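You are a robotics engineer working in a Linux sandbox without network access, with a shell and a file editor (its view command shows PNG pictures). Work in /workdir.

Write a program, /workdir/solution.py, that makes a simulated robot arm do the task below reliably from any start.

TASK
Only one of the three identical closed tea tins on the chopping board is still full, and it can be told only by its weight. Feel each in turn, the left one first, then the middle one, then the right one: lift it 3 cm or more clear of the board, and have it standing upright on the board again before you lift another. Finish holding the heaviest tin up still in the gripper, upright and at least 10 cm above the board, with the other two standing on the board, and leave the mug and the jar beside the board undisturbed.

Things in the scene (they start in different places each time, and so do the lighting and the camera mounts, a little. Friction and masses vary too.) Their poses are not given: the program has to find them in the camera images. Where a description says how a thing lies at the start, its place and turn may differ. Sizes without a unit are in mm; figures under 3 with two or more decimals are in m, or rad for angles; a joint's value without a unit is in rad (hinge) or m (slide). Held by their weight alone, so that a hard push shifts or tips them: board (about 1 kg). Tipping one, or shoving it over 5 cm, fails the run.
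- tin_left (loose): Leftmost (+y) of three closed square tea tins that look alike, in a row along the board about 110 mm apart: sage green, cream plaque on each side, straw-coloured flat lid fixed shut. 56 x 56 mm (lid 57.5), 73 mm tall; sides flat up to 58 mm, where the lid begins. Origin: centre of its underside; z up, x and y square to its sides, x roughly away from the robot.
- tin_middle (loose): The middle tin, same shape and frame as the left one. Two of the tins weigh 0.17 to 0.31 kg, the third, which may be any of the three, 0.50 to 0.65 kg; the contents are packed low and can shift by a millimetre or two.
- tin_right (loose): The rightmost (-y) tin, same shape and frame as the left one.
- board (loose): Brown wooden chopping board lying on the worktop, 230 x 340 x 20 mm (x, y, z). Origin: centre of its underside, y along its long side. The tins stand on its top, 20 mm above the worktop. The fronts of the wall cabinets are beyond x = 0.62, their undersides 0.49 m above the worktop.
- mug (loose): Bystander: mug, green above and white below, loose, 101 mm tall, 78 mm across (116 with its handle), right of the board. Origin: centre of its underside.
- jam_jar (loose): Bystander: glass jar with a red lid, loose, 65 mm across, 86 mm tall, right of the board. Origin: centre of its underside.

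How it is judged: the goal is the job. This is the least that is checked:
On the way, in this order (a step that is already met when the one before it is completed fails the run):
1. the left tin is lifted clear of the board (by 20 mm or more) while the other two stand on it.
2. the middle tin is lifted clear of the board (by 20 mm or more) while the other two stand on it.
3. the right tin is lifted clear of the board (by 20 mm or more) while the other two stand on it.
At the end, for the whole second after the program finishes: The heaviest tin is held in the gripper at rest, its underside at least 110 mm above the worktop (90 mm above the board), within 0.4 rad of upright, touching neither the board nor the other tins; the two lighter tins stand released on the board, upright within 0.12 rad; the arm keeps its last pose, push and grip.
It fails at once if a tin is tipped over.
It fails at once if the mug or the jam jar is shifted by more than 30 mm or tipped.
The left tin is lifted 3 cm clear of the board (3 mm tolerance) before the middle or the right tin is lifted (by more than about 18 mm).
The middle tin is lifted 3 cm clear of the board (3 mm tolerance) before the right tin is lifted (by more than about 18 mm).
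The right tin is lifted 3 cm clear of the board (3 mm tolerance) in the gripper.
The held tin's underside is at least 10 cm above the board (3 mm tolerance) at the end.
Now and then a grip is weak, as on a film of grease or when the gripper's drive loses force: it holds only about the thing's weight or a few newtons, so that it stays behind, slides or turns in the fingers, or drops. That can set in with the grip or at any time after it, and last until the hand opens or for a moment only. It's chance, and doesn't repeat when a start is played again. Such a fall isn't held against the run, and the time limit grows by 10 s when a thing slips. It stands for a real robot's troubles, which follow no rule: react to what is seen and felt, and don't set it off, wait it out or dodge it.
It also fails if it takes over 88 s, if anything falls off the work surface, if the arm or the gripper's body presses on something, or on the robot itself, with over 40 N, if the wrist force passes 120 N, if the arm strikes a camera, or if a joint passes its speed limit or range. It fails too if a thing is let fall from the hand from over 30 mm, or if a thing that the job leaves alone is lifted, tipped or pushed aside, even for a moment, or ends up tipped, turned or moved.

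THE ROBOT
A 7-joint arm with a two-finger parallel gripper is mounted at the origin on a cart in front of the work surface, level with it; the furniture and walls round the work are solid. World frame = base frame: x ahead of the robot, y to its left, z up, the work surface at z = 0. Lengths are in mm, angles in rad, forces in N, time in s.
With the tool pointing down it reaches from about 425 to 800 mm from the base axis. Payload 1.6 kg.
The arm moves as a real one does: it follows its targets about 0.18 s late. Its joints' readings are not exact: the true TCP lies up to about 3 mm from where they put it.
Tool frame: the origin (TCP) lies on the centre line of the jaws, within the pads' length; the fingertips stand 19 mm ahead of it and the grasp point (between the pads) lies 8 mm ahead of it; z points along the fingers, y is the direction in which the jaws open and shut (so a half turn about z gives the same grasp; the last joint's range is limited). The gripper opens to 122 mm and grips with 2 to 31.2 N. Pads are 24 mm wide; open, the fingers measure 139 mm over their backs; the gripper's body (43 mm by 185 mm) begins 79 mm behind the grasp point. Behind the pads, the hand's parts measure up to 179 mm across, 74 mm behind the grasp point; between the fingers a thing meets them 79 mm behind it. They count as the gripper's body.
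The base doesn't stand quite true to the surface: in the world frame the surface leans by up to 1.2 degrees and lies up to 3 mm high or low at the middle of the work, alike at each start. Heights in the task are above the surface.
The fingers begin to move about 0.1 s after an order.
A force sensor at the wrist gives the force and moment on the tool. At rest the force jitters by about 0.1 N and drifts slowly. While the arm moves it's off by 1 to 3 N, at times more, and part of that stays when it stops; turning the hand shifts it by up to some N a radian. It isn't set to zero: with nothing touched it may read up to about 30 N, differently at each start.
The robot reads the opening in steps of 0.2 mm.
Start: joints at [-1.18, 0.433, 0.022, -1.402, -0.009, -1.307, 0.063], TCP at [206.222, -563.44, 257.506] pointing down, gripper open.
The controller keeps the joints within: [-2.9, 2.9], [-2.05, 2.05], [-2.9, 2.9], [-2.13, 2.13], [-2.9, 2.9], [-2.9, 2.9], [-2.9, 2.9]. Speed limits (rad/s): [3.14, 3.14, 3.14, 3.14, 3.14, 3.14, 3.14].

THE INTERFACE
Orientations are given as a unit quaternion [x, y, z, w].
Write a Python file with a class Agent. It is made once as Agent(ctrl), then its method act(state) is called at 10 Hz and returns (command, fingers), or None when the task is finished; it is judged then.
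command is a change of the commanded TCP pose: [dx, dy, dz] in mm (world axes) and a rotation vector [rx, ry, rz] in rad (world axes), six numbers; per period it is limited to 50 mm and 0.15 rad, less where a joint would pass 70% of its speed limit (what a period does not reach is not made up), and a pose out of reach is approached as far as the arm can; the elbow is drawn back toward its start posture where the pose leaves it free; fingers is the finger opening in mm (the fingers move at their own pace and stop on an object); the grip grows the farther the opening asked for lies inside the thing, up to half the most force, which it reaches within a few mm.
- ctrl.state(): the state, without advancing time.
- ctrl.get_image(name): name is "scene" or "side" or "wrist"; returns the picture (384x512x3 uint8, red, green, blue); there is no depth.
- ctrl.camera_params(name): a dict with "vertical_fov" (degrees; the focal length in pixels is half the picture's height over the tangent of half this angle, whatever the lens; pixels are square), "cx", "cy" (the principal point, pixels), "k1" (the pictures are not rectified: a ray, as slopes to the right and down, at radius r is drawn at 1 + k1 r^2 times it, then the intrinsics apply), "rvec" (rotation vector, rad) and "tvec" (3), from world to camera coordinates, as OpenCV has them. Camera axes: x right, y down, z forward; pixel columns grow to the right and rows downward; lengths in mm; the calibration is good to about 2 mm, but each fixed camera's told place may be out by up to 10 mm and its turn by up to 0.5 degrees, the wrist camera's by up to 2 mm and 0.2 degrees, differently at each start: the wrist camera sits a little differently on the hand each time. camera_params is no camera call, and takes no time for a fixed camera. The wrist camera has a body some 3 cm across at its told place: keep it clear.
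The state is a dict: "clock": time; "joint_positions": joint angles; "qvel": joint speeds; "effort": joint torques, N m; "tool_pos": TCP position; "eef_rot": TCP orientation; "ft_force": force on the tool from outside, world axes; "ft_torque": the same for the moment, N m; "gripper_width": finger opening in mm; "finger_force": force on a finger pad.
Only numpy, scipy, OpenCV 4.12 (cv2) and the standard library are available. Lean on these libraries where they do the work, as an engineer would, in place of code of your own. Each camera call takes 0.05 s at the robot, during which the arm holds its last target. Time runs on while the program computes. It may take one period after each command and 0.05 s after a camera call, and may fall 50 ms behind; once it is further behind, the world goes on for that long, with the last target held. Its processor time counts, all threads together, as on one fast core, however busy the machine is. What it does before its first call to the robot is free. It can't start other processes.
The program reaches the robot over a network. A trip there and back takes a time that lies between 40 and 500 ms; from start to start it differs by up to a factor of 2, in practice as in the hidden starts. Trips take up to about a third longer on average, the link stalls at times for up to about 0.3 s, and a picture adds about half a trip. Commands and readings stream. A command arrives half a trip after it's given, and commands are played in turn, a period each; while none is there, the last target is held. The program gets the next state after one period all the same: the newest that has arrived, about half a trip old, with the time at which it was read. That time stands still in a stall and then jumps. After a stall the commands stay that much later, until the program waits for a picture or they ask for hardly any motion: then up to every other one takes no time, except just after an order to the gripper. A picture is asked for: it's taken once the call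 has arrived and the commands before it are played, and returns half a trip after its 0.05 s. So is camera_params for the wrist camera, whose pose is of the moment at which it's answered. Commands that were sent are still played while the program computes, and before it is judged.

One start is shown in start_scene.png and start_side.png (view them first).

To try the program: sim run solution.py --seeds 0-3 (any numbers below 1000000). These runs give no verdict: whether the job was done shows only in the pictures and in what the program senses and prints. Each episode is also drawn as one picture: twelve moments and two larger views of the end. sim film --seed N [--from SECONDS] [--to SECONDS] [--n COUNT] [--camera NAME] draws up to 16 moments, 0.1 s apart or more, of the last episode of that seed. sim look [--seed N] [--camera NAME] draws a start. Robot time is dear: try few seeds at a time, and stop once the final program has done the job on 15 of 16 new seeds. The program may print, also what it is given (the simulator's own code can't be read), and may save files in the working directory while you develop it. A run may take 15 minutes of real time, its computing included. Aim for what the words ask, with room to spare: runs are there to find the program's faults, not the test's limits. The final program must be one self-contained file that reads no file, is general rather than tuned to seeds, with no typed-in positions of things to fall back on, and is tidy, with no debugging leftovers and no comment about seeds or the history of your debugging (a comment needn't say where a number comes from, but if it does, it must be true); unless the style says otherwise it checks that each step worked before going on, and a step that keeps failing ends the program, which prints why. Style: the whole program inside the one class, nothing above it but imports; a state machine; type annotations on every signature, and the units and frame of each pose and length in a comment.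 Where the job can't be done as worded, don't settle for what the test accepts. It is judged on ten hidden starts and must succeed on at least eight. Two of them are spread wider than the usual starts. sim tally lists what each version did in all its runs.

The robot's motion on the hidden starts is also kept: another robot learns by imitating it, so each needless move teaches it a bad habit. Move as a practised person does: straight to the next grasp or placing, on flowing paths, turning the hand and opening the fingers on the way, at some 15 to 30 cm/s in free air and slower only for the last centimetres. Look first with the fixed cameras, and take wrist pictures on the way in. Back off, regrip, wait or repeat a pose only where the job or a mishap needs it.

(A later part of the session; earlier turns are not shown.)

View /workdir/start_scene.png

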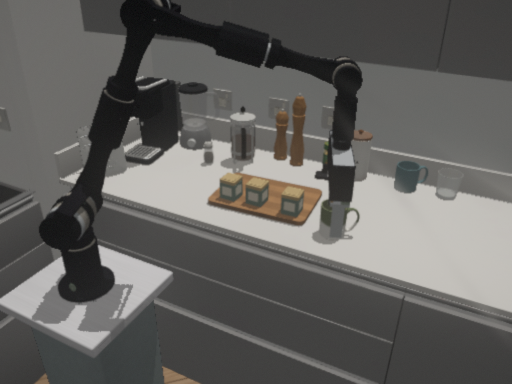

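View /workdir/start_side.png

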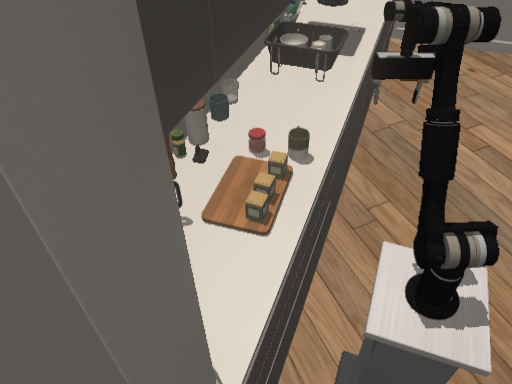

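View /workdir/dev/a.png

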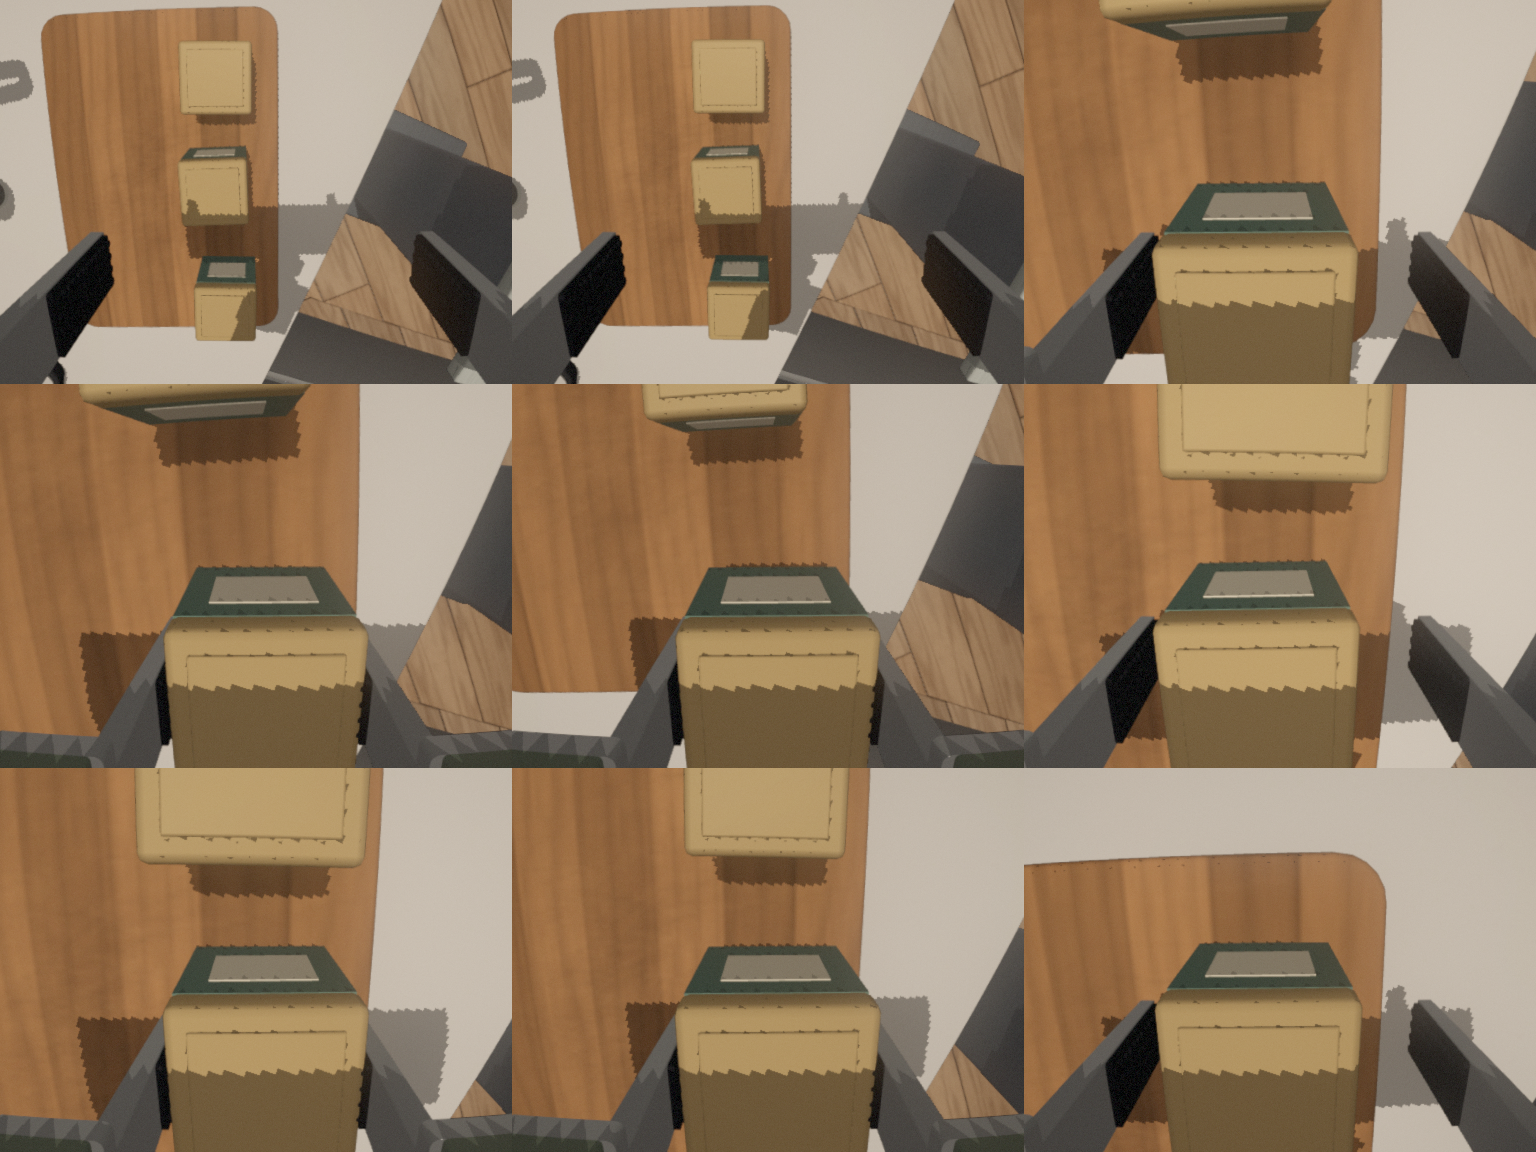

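```bash
cd /workdir; cat > dev/pl2.py <<'E'
import pickle,sys,numpy as np,cv2,itertools
np.set_printoptions(precision=2,suppress=True,linewidth=200)
for k in (0,1):
    log,pics=pickle.load(open(f'dev/e1_{k}.pkl','rb'))
    for tag,g in itertools.groupby(log,lambda x:x[0]):
        g=list(g)[-5:];print(tag,np.mean([x[1]['ft_force'] for x in g],0),np.mean([x[1]['ft_torque'] for x in g],0),g[-1][1]['gripper_width'],g[-1][1]['joint_positions'])
    for tag,n,im,p,*_ in pics:
        if tag.startswith('lift'):
            h=cv2.cvtColor(im.astype('f4')/255,cv2.COLOR_RGB2HSV)
            print([np.median(h[v-3:v+3,u-8:u+8].reshape(-1,3),0) for u,v in [(260,285),(260,350),(260,238),(260,150),(200,215)]])
ims=[x[2] for x in pics if x[1]=='wrist'][1:10]
cv2.imwrite('dev/a.png',np.vstack([np.hstack(ims[i:i+3]) for i in (0,3,6)])[...,::-1])
E
python3 dev/pl2.py
```

View /workdir/pics/film_10_0.png

View /workdir/dev/a.png

```text
toview [-0.2  -4.36 -1.7 ] [-0.01  0.04  0.01] 121.983 [-0.15  0.23  0.17 -1.6  -0.04 -1.32  1.22]
over0 [-0.13 -4.02 -1.65] [-0.    0.04  0.01] 100.083 [ 0.2   0.34  0.09 -1.89 -0.04 -0.92  1.52]
down0 [ 0.33 -4.26 -1.74] [-0.01  0.03  0.01] 100.083 [ 0.26  0.46  0.01 -1.94 -0.   -0.76  1.49]
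close0 [ 0.15 -3.94 -0.43] [ 0.1  -0.06  0.02] 56.283 [ 0.29  0.46 -0.02 -1.93  0.01 -0.76  1.47]
lift0 [-0.02 -4.34 -4.06] [-0.01  0.03  0.01] 56.283 [ 0.31  0.4  -0.04 -1.89  0.02 -0.87  1.46]
lower0 [ 0.02 -4.34 -3.04] [0.02 0.03 0.01] 56.283 [ 0.31  0.46 -0.05 -1.92  0.03 -0.76  1.45]
open0 [ 0.14 -4.44 -1.88] [-0.01  0.04  0.01] 100.083 [ 0.31  0.47 -0.05 -1.92  0.04 -0.76  1.45]
up0 [ 0.08 -4.19 -1.8 ] [-0.01  0.04  0.01] 100.083 [ 0.32  0.37 -0.06 -1.86  0.03 -0.92  1.46]
over1 [-0.11 -4.2  -1.89] [-0.01  0.04  0.01] 100.083 [ 0.1   0.43 -0.06 -1.75  0.03 -0.96  1.2 ]
down1 [ 0.19 -4.05 -1.65] [-0.01  0.04  0.01] 100.083 [ 0.09  0.52 -0.04 -1.82  0.03 -0.81  1.2 ]
close1 [-0.74 -2.91  0.08] [0.31 0.   0.05] 56.064 [ 0.08  0.52 -0.04 -1.82  0.03 -0.81  1.2 ]
lift1 [ 0.22 -4.07 -7.14] [0.   0.02 0.01] 56.064 [ 0.08  0.46 -0.04 -1.78  0.02 -0.91  1.21]
lower1 [-0.   -4.28 -6.76] [-0.    0.02  0.  ] 56.064 [ 0.08  0.52 -0.04 -1.82  0.02 -0.81  1.2 ]
open1 [ 0.09 -4.33 -1.8 ] [-0.01  0.03  0.01] 100.083 [ 0.08  0.52 -0.04 -1.82  0.02 -0.81  1.2 ]
up1 [-0.09 -4.24 -1.84] [-0.01  0.04  0.01] 100.083 [ 0.08  0.43 -0.04 -1.76  0.02 -0.96  1.21]
over2 [ 0.3  -4.21 -1.76] [-0.02  0.05  0.02] 100.083 [-0.07  0.46 -0.05 -1.72  0.03 -0.98  1.06]
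down2 [-0.04 -4.1  -1.6 ] [-0.01  0.04  0.01] 100.083 [-0.09  0.58 -0.03 -1.71  0.02 -0.86  1.08]
close2 [-0.33 -3.32  0.3 ] [ 0.2  -0.02  0.04] 56.283 [-0.09  0.58 -0.02 -1.71  0.01 -0.86  1.08]
lift2 [ 0.1  -4.41 -4.41] [-0.    0.03  0.01] 56.283 [-0.09  0.52 -0.02 -1.68  0.01 -0.95  1.08]
lower2 [ 0.34 -4.19 -4.12] [-0.01  0.03  0.02] 56.283 [-0.09  0.58 -0.02 -1.71  0.01 -0.86  1.08]
open2 [-0.02 -4.46 -1.62] [-0.01  0.05  0.01] 100.083 [-0.09  0.58 -0.02 -1.71  0.01 -0.86  1.08]
up2 [ 0.05 -4.21 -1.93] [-0.01  0.04  0.01] 100.083 [-0.09  0.49 -0.02 -1.65  0.01 -1.    1.09]
[array([37.5 ,  0.44,  0.7 ], dtype=float32), array([35.56,  0.48,  0.43], dtype=float32), array([35.56,  0.48,  0.42], dtype=float32), array([28.5 ,  0.57,  0.57], dtype=float32), array([109.09,   0.17,   0.27], dtype=float32)]
[array([37.5 ,  0.44,  0.7 ], dtype=float32), array([35.53,  0.48,  0.42], dtype=float32), array([36.5 ,  0.47,  0.51], dtype=float32), array([28.1 ,  0.57,  0.55], dtype=float32), array([106.15,   0.17,   0.26], dtype=float32)]
[array([37.11,  0.45,  0.66], dtype=float32), array([35.51,  0.49,  0.39], dtype=float32), array([36.99,  0.46,  0.63], dtype=float32), array([27.69,  0.57,  0.53], dtype=float32), array([105.  ,   0.17,   0.24], dtype=float32)]
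toview [ 2.48  3.5  -7.19] [ 0.15 -0.02  0.05] 121.983 [-0.28  0.28  0.07 -1.53 -0.02 -1.34  1.77]
over0 [ 1.93  3.68 -7.32] [ 0.16 -0.01  0.05] 100.083 [-0.01  0.42  0.07 -1.77 -0.03 -0.97  1.94]
down0 [ 2.15  3.51 -7.17] [0.14 0.   0.05] 100.083 [ 0.02  0.58  0.03 -1.7  -0.02 -0.87  1.92]
close0 [ 2.22  3.39 -5.69] [ 0.11 -0.06  0.04] 56.064 [ 0.03  0.59  0.02 -1.69 -0.01 -0.87  1.91]
lift0 [ 2.43  3.87 -9.08] [ 0.14 -0.01  0.05] 56.064 [ 0.04  0.53  0.   -1.65  0.   -0.96  1.9 ]
lower0 [ 2.47  3.73 -8.64] [ 0.14 -0.01  0.05] 56.064 [ 0.05  0.59 -0.   -1.69  0.01 -0.87  1.9 ]
open0 [ 2.48  3.54 -7.07] [ 0.15 -0.01  0.05] 100.083 [ 0.05  0.59 -0.   -1.69  0.01 -0.87  1.9 ]
up0 [ 2.31  3.82 -7.22] [ 0.15 -0.01  0.05] 100.083 [ 0.05  0.51 -0.01 -1.63  0.01 -1.01  1.9 ]
over1 [ 2.13  3.4  -7.16] [ 0.15 -0.02  0.05] 100.083 [-0.07  0.46 -0.09 -1.72  0.05 -0.97  1.97]
down1 [ 2.45  3.16 -7.11] [ 0.15 -0.02  0.05] 100.083 [-0.1   0.54 -0.05 -1.79  0.04 -0.82  1.98]
close1 [ 1.96  3.   -4.55] [ 0.05 -0.08  0.05] 56.064 [-0.11  0.54 -0.04 -1.79  0.04 -0.82  1.98]
lift1 [  2.76   3.47 -12.53] [ 0.11 -0.02  0.05] 56.064 [-0.11  0.48 -0.03 -1.75  0.03 -0.92  1.99]
lower1 [  2.84   3.49 -12.46] [ 0.11 -0.03  0.05] 56.064 [-0.11  0.54 -0.03 -1.79  0.03 -0.82  1.99]
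open1 [ 2.73  3.53 -7.11] [ 0.16 -0.03  0.05] 100.083 [-0.11  0.54 -0.03 -1.79  0.03 -0.82  1.99]
up1 [ 2.54  3.31 -6.99] [ 0.15 -0.03  0.05] 100.083 [-0.11  0.45 -0.03 -1.73  0.02 -0.97  2.  ]
over2 [ 2.62  3.55 -7.04] [ 0.15 -0.01  0.05] 100.083 [-0.34  0.44 -0.04 -1.73  0.02 -0.97  1.68]
down2 [ 2.63  3.31 -7.18] [ 0.15 -0.02  0.05] 100.083 [-0.34  0.54 -0.03 -1.79  0.03 -0.82  1.67]
close2 [ 2.37  3.48 -5.84] [ 0.17 -0.04  0.05] 56.064 [-0.34  0.54 -0.03 -1.79  0.03 -0.82  1.67]
lift2 [ 2.66  3.58 -9.73] [ 0.14 -0.02  0.05] 56.064 [-0.34  0.47 -0.03 -1.76  0.02 -0.92  1.68]
lower2 [ 2.65  3.5  -9.67] [ 0.14 -0.03  0.05] 56.064 [-0.35  0.53 -0.03 -1.79  0.02 -0.82  1.68]
open2 [ 2.61  3.42 -7.03] [ 0.15 -0.02  0.05] 100.083 [-0.35  0.54 -0.03 -1.79  0.02 -0.82  1.68]
up2 [ 2.45  3.46 -7.2 ] [ 0.15 -0.02  0.05] 100.083 [-0.34  0.45 -0.03 -1.73  0.02 -0.97  1.68]
[array([38.4 ,  0.41,  0.47], dtype=float32), array([38.4 ,  0.42,  0.47], dtype=float32), array([138.46,   0.17,   0.3 ], dtype=float32), array([28.09,  0.52,  0.36], dtype=float32), array([138.46,   0.19,   0.3 ], dtype=float32)]
[array([38.75,  0.41,  0.46], dtype=float32), array([38.4 ,  0.42,  0.46], dtype=float32), array([126.06,   0.15,   0.32], dtype=float32), array([28.7 ,  0.52,  0.35], dtype=float32), array([136.75,   0.19,   0.29], dtype=float32)]
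[array([38.35,  0.42,  0.44], dtype=float32), array([38.3 ,  0.42,  0.44], dtype=float32), array([132.67,   0.19,   0.29], dtype=float32), array([27.65,  0.52,  0.34], dtype=float32), array([138.46,   0.18,   0.27], dtype=float32)]
```

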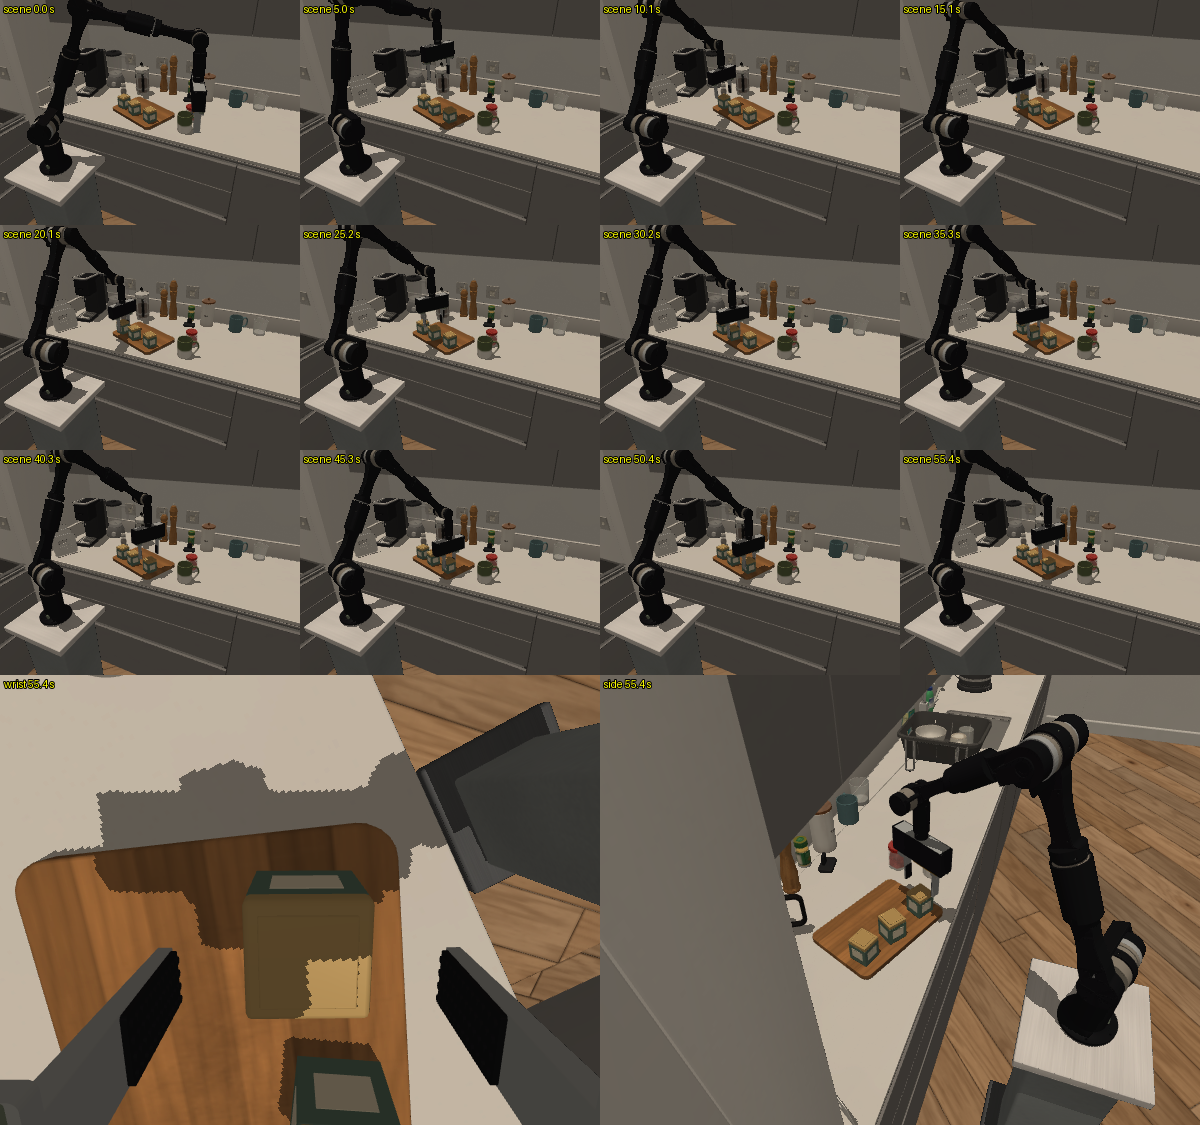

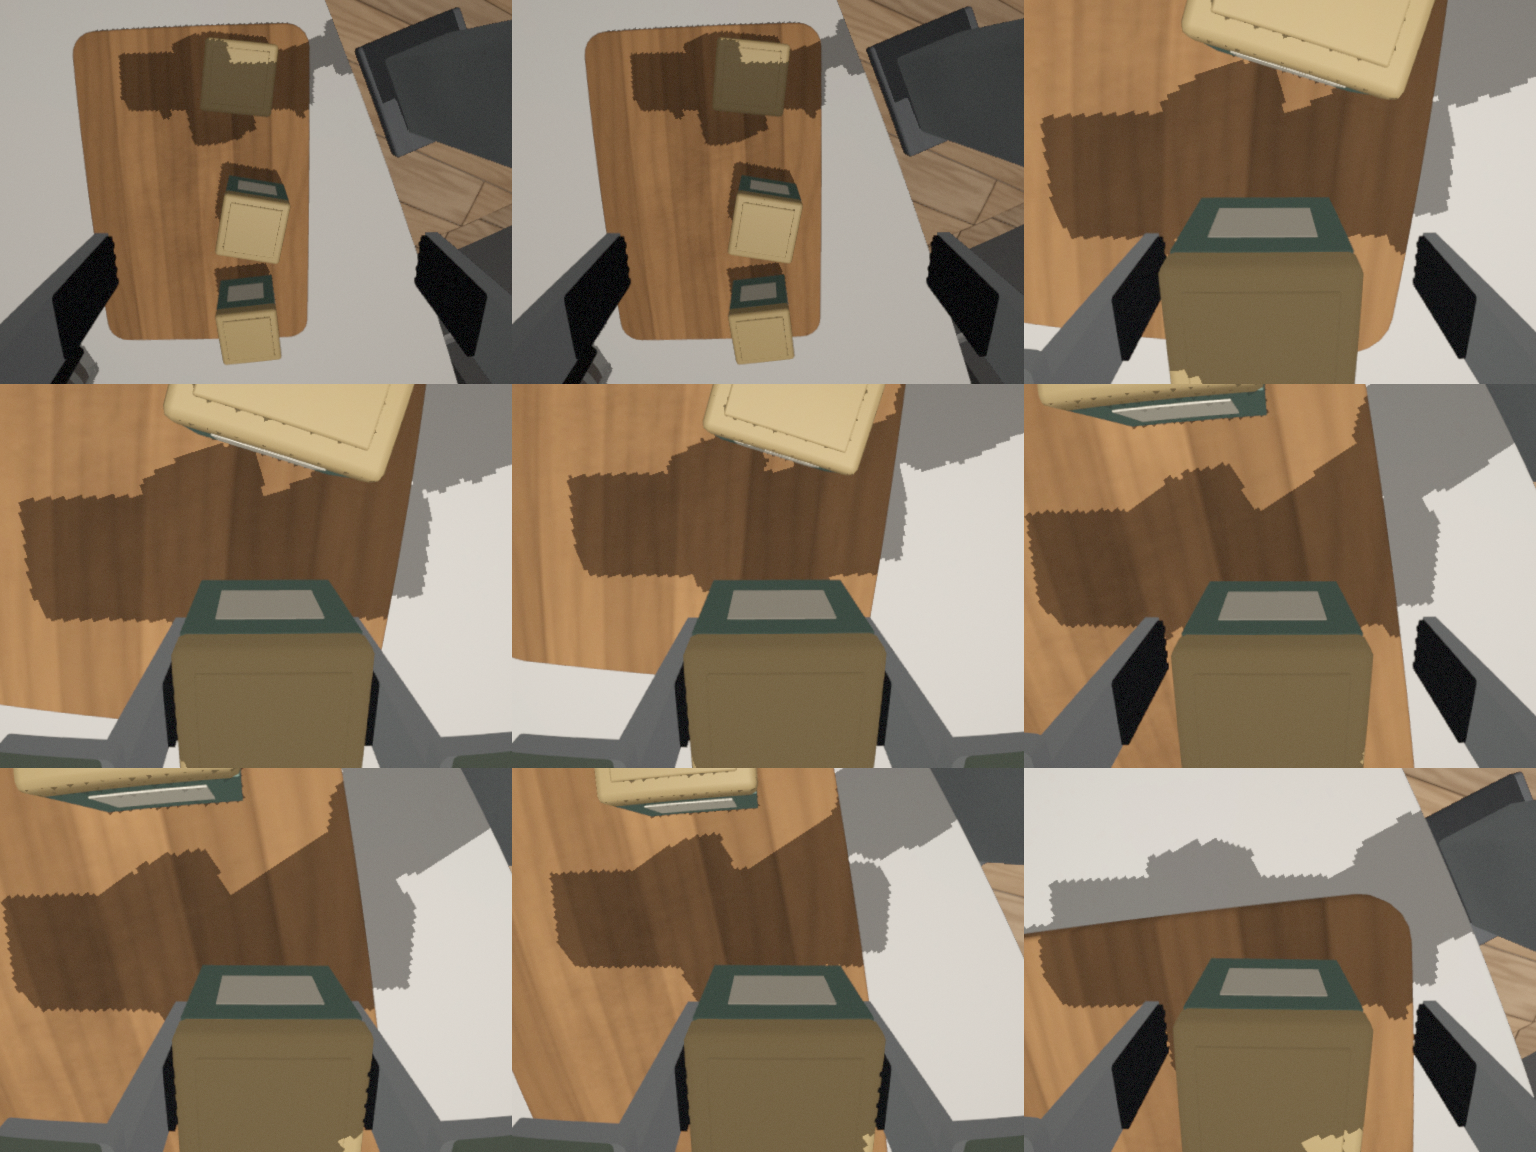

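```bash
cd /workdir; cat > dev/fk.py <<'E'
import pickle,numpy as np,cv2
from scipy.spatial.transform import Rotation as R
np.set_printoptions(precision=2,suppress=True,linewidth=200)
L=[x[1] for k in (0,1) for x in pickle.load(open(f'dev/e1_{k}.pkl','rb'))[0]]
A=[];b=[]
for s in L:
    q=s['joint_positions'];r=R.identity();cols=[np.array([0,0,1.])]
    for i,(ax,sg) in enumerate(zip('zyzyzyz',[1,1,1,-1,1,-1,1])):
        r=r*R.from_euler(ax,sg*q[i])
        if i in(2,4,6):cols+=[r.apply([0,0,1.]),r.apply([1.,0,0])]
    A.append(np.array(cols).T);b.append(s['tool_pos'])
A=np.vstack(A);b=np.hstack(b);x=np.linalg.lstsq(A,b,rcond=None)[0];print(x,np.std(A@x-b))
exec(open('dev/v2.py').read().split('X,Y=')[0])
d=pickle.load(open('dev/p0_5.pkl','rb'));s=d['st'];o=[]
W=s['tool_pos']+[0,0,x[5]];rad=np.array([.349,-.937,0]);tan=np.array([.937,.349,0])
for n in ['scene','side']:
    im=cv2.resize(d[n][0],None,fx=6,fy=6,interpolation=cv2.INTER_CUBIC);im=(255*(im/255.)**.5).astype('u1')
    for t in (-50,0,50):
        a=np.linspace(0,6.3,40)[:,None];p=proj(d[n][1],W+t*tan+35*(np.cos(a)*rad+np.sin(a)*np.array([0,0,1])))
        cv2.polylines(im,[(p*6+3).astype('i4')],True,(255,0,0) if t else (0,255,0),1)
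    u=int(proj(d[n][1],W)[0]*6);o.append(im[:800,u-400:u+400])
cv2.imwrite('dev/a.png',np.hstack(o)[...,::-1])
E
python3 dev/fk.py
cat > dev/fit.py <<'E'
import pickle,numpy as np,cv2,time
from scipy.spatial.transform import Rotation as R
from scipy.optimize import least_squares
np.set_printoptions(precision=2,suppress=True,linewidth=200)
def model(r=3.5,bev=2.):
    P=[]
    for z,ins in[(-15,0),(-bev,0),(0,bev)]:
        for k in range(4):
            for a in np.radians([0,45,90])+k*np.pi/2:
                c=(28.75-r)*np.sqrt(2)*np.array([np.cos(k*np.pi/2+np.pi/4),np.sin(k*np.pi/2+np.pi/4)])
                P.append([*(c+(r-ins)*np.array([np.cos(a),np.sin(a)])),z])
    return np.array(P)
M=model()
def mask(im):
    h=cv2.cvtColor(cv2.GaussianBlur(im.astype('f4')/255,(3,3),.6),cv2.COLOR_RGB2HSV)
    warm=(h[...,0]>15)&(h[...,0]<55)&(h[...,1]>.28)&(h[...,2]>.12)
    t=np.percentile(h[...,0][warm],[10,25,50]);
    m=(warm&(h[...,0]>t[1]+5)).astype('u1')
    m=cv2.morphologyEx(m,cv2.MORPH_OPEN,np.ones((3,3)));return cv2.morphologyEx(m,cv2.MORPH_CLOSE,np.ones((3,3))),t
def fit(m,p,x0):
    f=192/np.tan(np.radians(p['vertical_fov'])/2);K=np.array([[f,0,p['cx']],[0,f,p['cy']],[0,0,1]]);D=np.array([p['k1'],0,0,0])
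    c=cv2.projectPoints(x0[None,:3],p['rvec'],p['tvec'],K,D)[0].ravel()
    C=max([c for c in cv2.findContours(m,0,1)[0] if len(c)>100],key=lambda k:cv2.pointPolygonTest(k,tuple(c),True))[:,0]
    C=C[(C.min(1)>1)&(C[:,0]<510)&(C[:,1]<382)]
    U=cv2.undistortPoints(C[:,None].astype('f8'),K,D)[:,0]*f;Rc=R.from_rotvec(p['rvec']).as_matrix()
    def res(x):
        Q=(M@R.from_euler('xz',[x[4] if len(x)>4 else 0,x[3]]).as_matrix().T+x[:3])@Rc.T+p['tvec'];q=Q[:,:2]/Q[:,2:]*f
        H=q[cv2.convexHull(q.astype('f4'),returnPoints=False)[:,0]];e=np.roll(H,-1,0)-H;n=np.c_[e[:,1],-e[:,0]]/np.linalg.norm(e,axis=1)[:,None]
        return (U@n.T-(H*n).sum(1)).max(1)+.5
    s=least_squares(res,x0,loss='soft_l1',x_scale=[1,1,1,.03,.03][:len(x0)]);return s.x,np.median(abs(s.fun)),np.mean(abs(s.fun)<2)
ims=[]
for k,T in [(0,[[488,102,.36],[538,-3,.4],[569,-91,.38]]),(1,[[586,-4,-.28],[540,-102,-.57],[499,-222,-.48]])]:
    for tag,n,im,p,a,b,t in pickle.load(open(f'dev/e1_{k}.pkl','rb'))[1]:
        m,th=mask(im)
        if n!='wrist' or not tag: print(n,th);continue
        o=im.copy();cv2.drawContours(o,cv2.findContours(m,0,1)[0],-1,(255,0,255));ims.append(o)
        for i in (range(3) if tag=='toview' else [int(tag[-1])]):
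            t=T[i];t0=time.time()
            x0=np.array([t[0],t[1],93+45*tag.startswith('lift'),t[2]]+([] if tag=='toview' else [0]))
            print(tag,th,*fit(m,p,x0),a['tool_pos'],round(time.time()-t0,3))
cv2.imwrite('dev/w.png',np.vstack([np.hstack([ims[j] for j in i]) for i in ([0,2,4],[11,13,21])])[...,::-1])
E
python3 dev/fit.py
```

View /workdir/dev/a.png

View /workdir/dev/w.png

```text
[-273.68  487.13   -7.14  402.56   -7.62 -184.86  -29.66] 7.714364958803539
scene [27.9  28.45 28.95]
side [26.41 27.24 27.62]
wrist [29.92 30.55 31.26]
toview [27.71 28.24 28.91] [487.42 113.23  86.09   0.37] 0.32623144824343786 1.0 [513.3  -37.98 290.45] 0.008
toview [27.71 28.24 28.91] [539.33   1.42  89.83   0.41] 0.29056647160785687 1.0 [513.3  -37.98 290.45] 0.007
toview [27.71 28.24 28.91] [571.45 -88.86  89.66   0.38] 0.23565270325443066 1.0 [513.3  -37.98 290.45] 0.005
toview [27.71 28.24 28.91] [486.8  111.77  86.19   0.36] 0.30270859808102557 1.0 [513.43 -37.49 290.51] 0.006
toview [27.71 28.24 28.91] [538.79   0.47  89.86   0.41] 0.26666988737339636 1.0 [513.43 -37.49 290.51] 0.005
toview [27.71 28.24 28.91] [570.69 -89.79  90.79   0.38] 0.15936840717523637 1.0 [513.43 -37.49 290.51] 0.006
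down0 [27.79 28.28 28.82] [489.5  108.99  93.05   0.37  -0.04] 0.44256653497289733 0.906832298136646 [481.71 100.47  62.38] 0.012
close0 [27.57 28.08 28.65] [480.56 105.7   92.88   0.37  -0.04] 0.38049644241627334 0.8907216494845361 [482.09 100.61  62.67] 0.011
lift0 [27.74 28.17 28.77] [480.43 105.63 138.38   0.36  -0.04] 0.3926992801186806 0.8950617283950617 [481.97 100.52 108.17] 0.011
down1 [27.96 28.46 29.23] [539.02   1.9   92.53   0.42  -0.05] 0.39438384106171753 0.9094567404426559 [531.42  -4.61  62.41] 0.013
close1 [27.73 28.23 28.98] [531.03  -1.74  92.85   0.4   -0.05] 0.45044868648883707 0.9027777777777778 [531.88  -4.65  62.47] 0.011
lift1 [27.72 28.16 28.8 ] [530.76  -1.03 137.92   0.41  -0.04] 0.43197467934774636 0.9101796407185628 [531.56  -3.88 107.58] 0.012
down2 [27.6  28.1  28.77] [570.72 -87.82  92.41   0.38  -0.04] 0.3458958843911901 0.9209486166007905 [562.75 -92.49  62.34] 0.011
close2 [27.38 27.9  28.56] [562.86 -91.17  92.65   0.38  -0.04] 0.4393655422587841 0.9171483622350675 [563.02 -92.57  62.33] 0.011
lift2 [27.41 27.89 28.51] [562.79 -91.18 137.94   0.38  -0.04] 0.4253337800051078 0.8903846153846153 [562.92 -92.57 107.59] 0.011
scene [27.52 28.13 28.63]
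side [27.22 27.8  28.18]
wrist [30.09 30.54 31.01]
toview [28.26 28.89 29.52] [592.19   5.77  86.21  -0.29] 0.32379553676201134 1.0 [ 513.4  -150.97  290.39] 0.007
toview [28.26 28.89 29.52] [543.07 -97.93  89.83  -0.58] 0.2698594646306436 1.0 [ 513.4  -150.97  290.39] 0.004
toview [28.26 28.89 29.52] [ 500.37 -221.03   90.51   -0.52] 0.26987790011325563 1.0 [ 513.4  -150.97  290.39] 0.005
toview [28.24 28.88 29.51] [591.25   6.13  86.02  -0.29] 0.3095910673158526 1.0 [ 513.46 -150.92  290.5 ] 0.006
toview [28.24 28.88 29.51] [542.58 -97.89  89.87  -0.58] 0.292294427917259 1.0 [ 513.46 -150.92  290.5 ] 0.005
toview [28.24 28.88 29.51] [ 500.4  -221.08   90.36   -0.51] 0.2728466546426773 1.0 [ 513.46 -150.92  290.5 ] 0.005
down0 [27.9  28.73 30.17] [590.97   2.46  93.68  -0.28  -0.05] 0.46794465267428365 0.8778280542986425 [578.54  -6.    61.79] 0.012
close0 [27.92 28.78 30.16] [581.36   4.72  93.52  -0.29  -0.06] 0.3916331843313827 0.909706546275395 [579.87  -6.06  62.7 ] 0.013
lift0 [28.03 29.02 30.27] [581.21   4.82 138.6   -0.29  -0.06] 0.3913611413113145 0.9164785553047404 [579.7   -5.98 107.82] 0.013
down1 [27.93 28.82 30.09] [544.05 -97.15  92.19  -0.58   0.01] 0.28430706871652944 0.8929384965831435 [ 533.2  -103.54   61.91] 0.01
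close1 [27.92 28.8  30.07] [538.02 -93.81  92.43  -0.58  -0.03] 0.2971322902154867 0.9043280182232346 [ 533.   -104.1    62.02] 0.011
lift1 [28.07 29.1  30.17] [538.62 -93.21 137.98  -0.58  -0.04] 0.40836971558962887 0.8952164009111617 [ 533.6  -103.58  107.68] 0.01
down2 [28.08 28.98 30.55] [ 501.98 -218.61   90.86   -0.51    0.  ] 0.344703765833799 0.899343544857768 [ 492.79 -223.76   62.5 ] 0.012
close2 [28.01 28.9  30.28] [ 495.21 -215.76   90.96   -0.48   -0.02] 0.39197841122550514 0.8917748917748918 [ 492.61 -223.79   62.6 ] 0.012
lift2 [28.25 29.32 30.39] [ 495.42 -215.71  135.78   -0.49   -0.02] 0.41039424169074223 0.8798283261802575 [ 492.77 -223.84  107.59] 0.011
```

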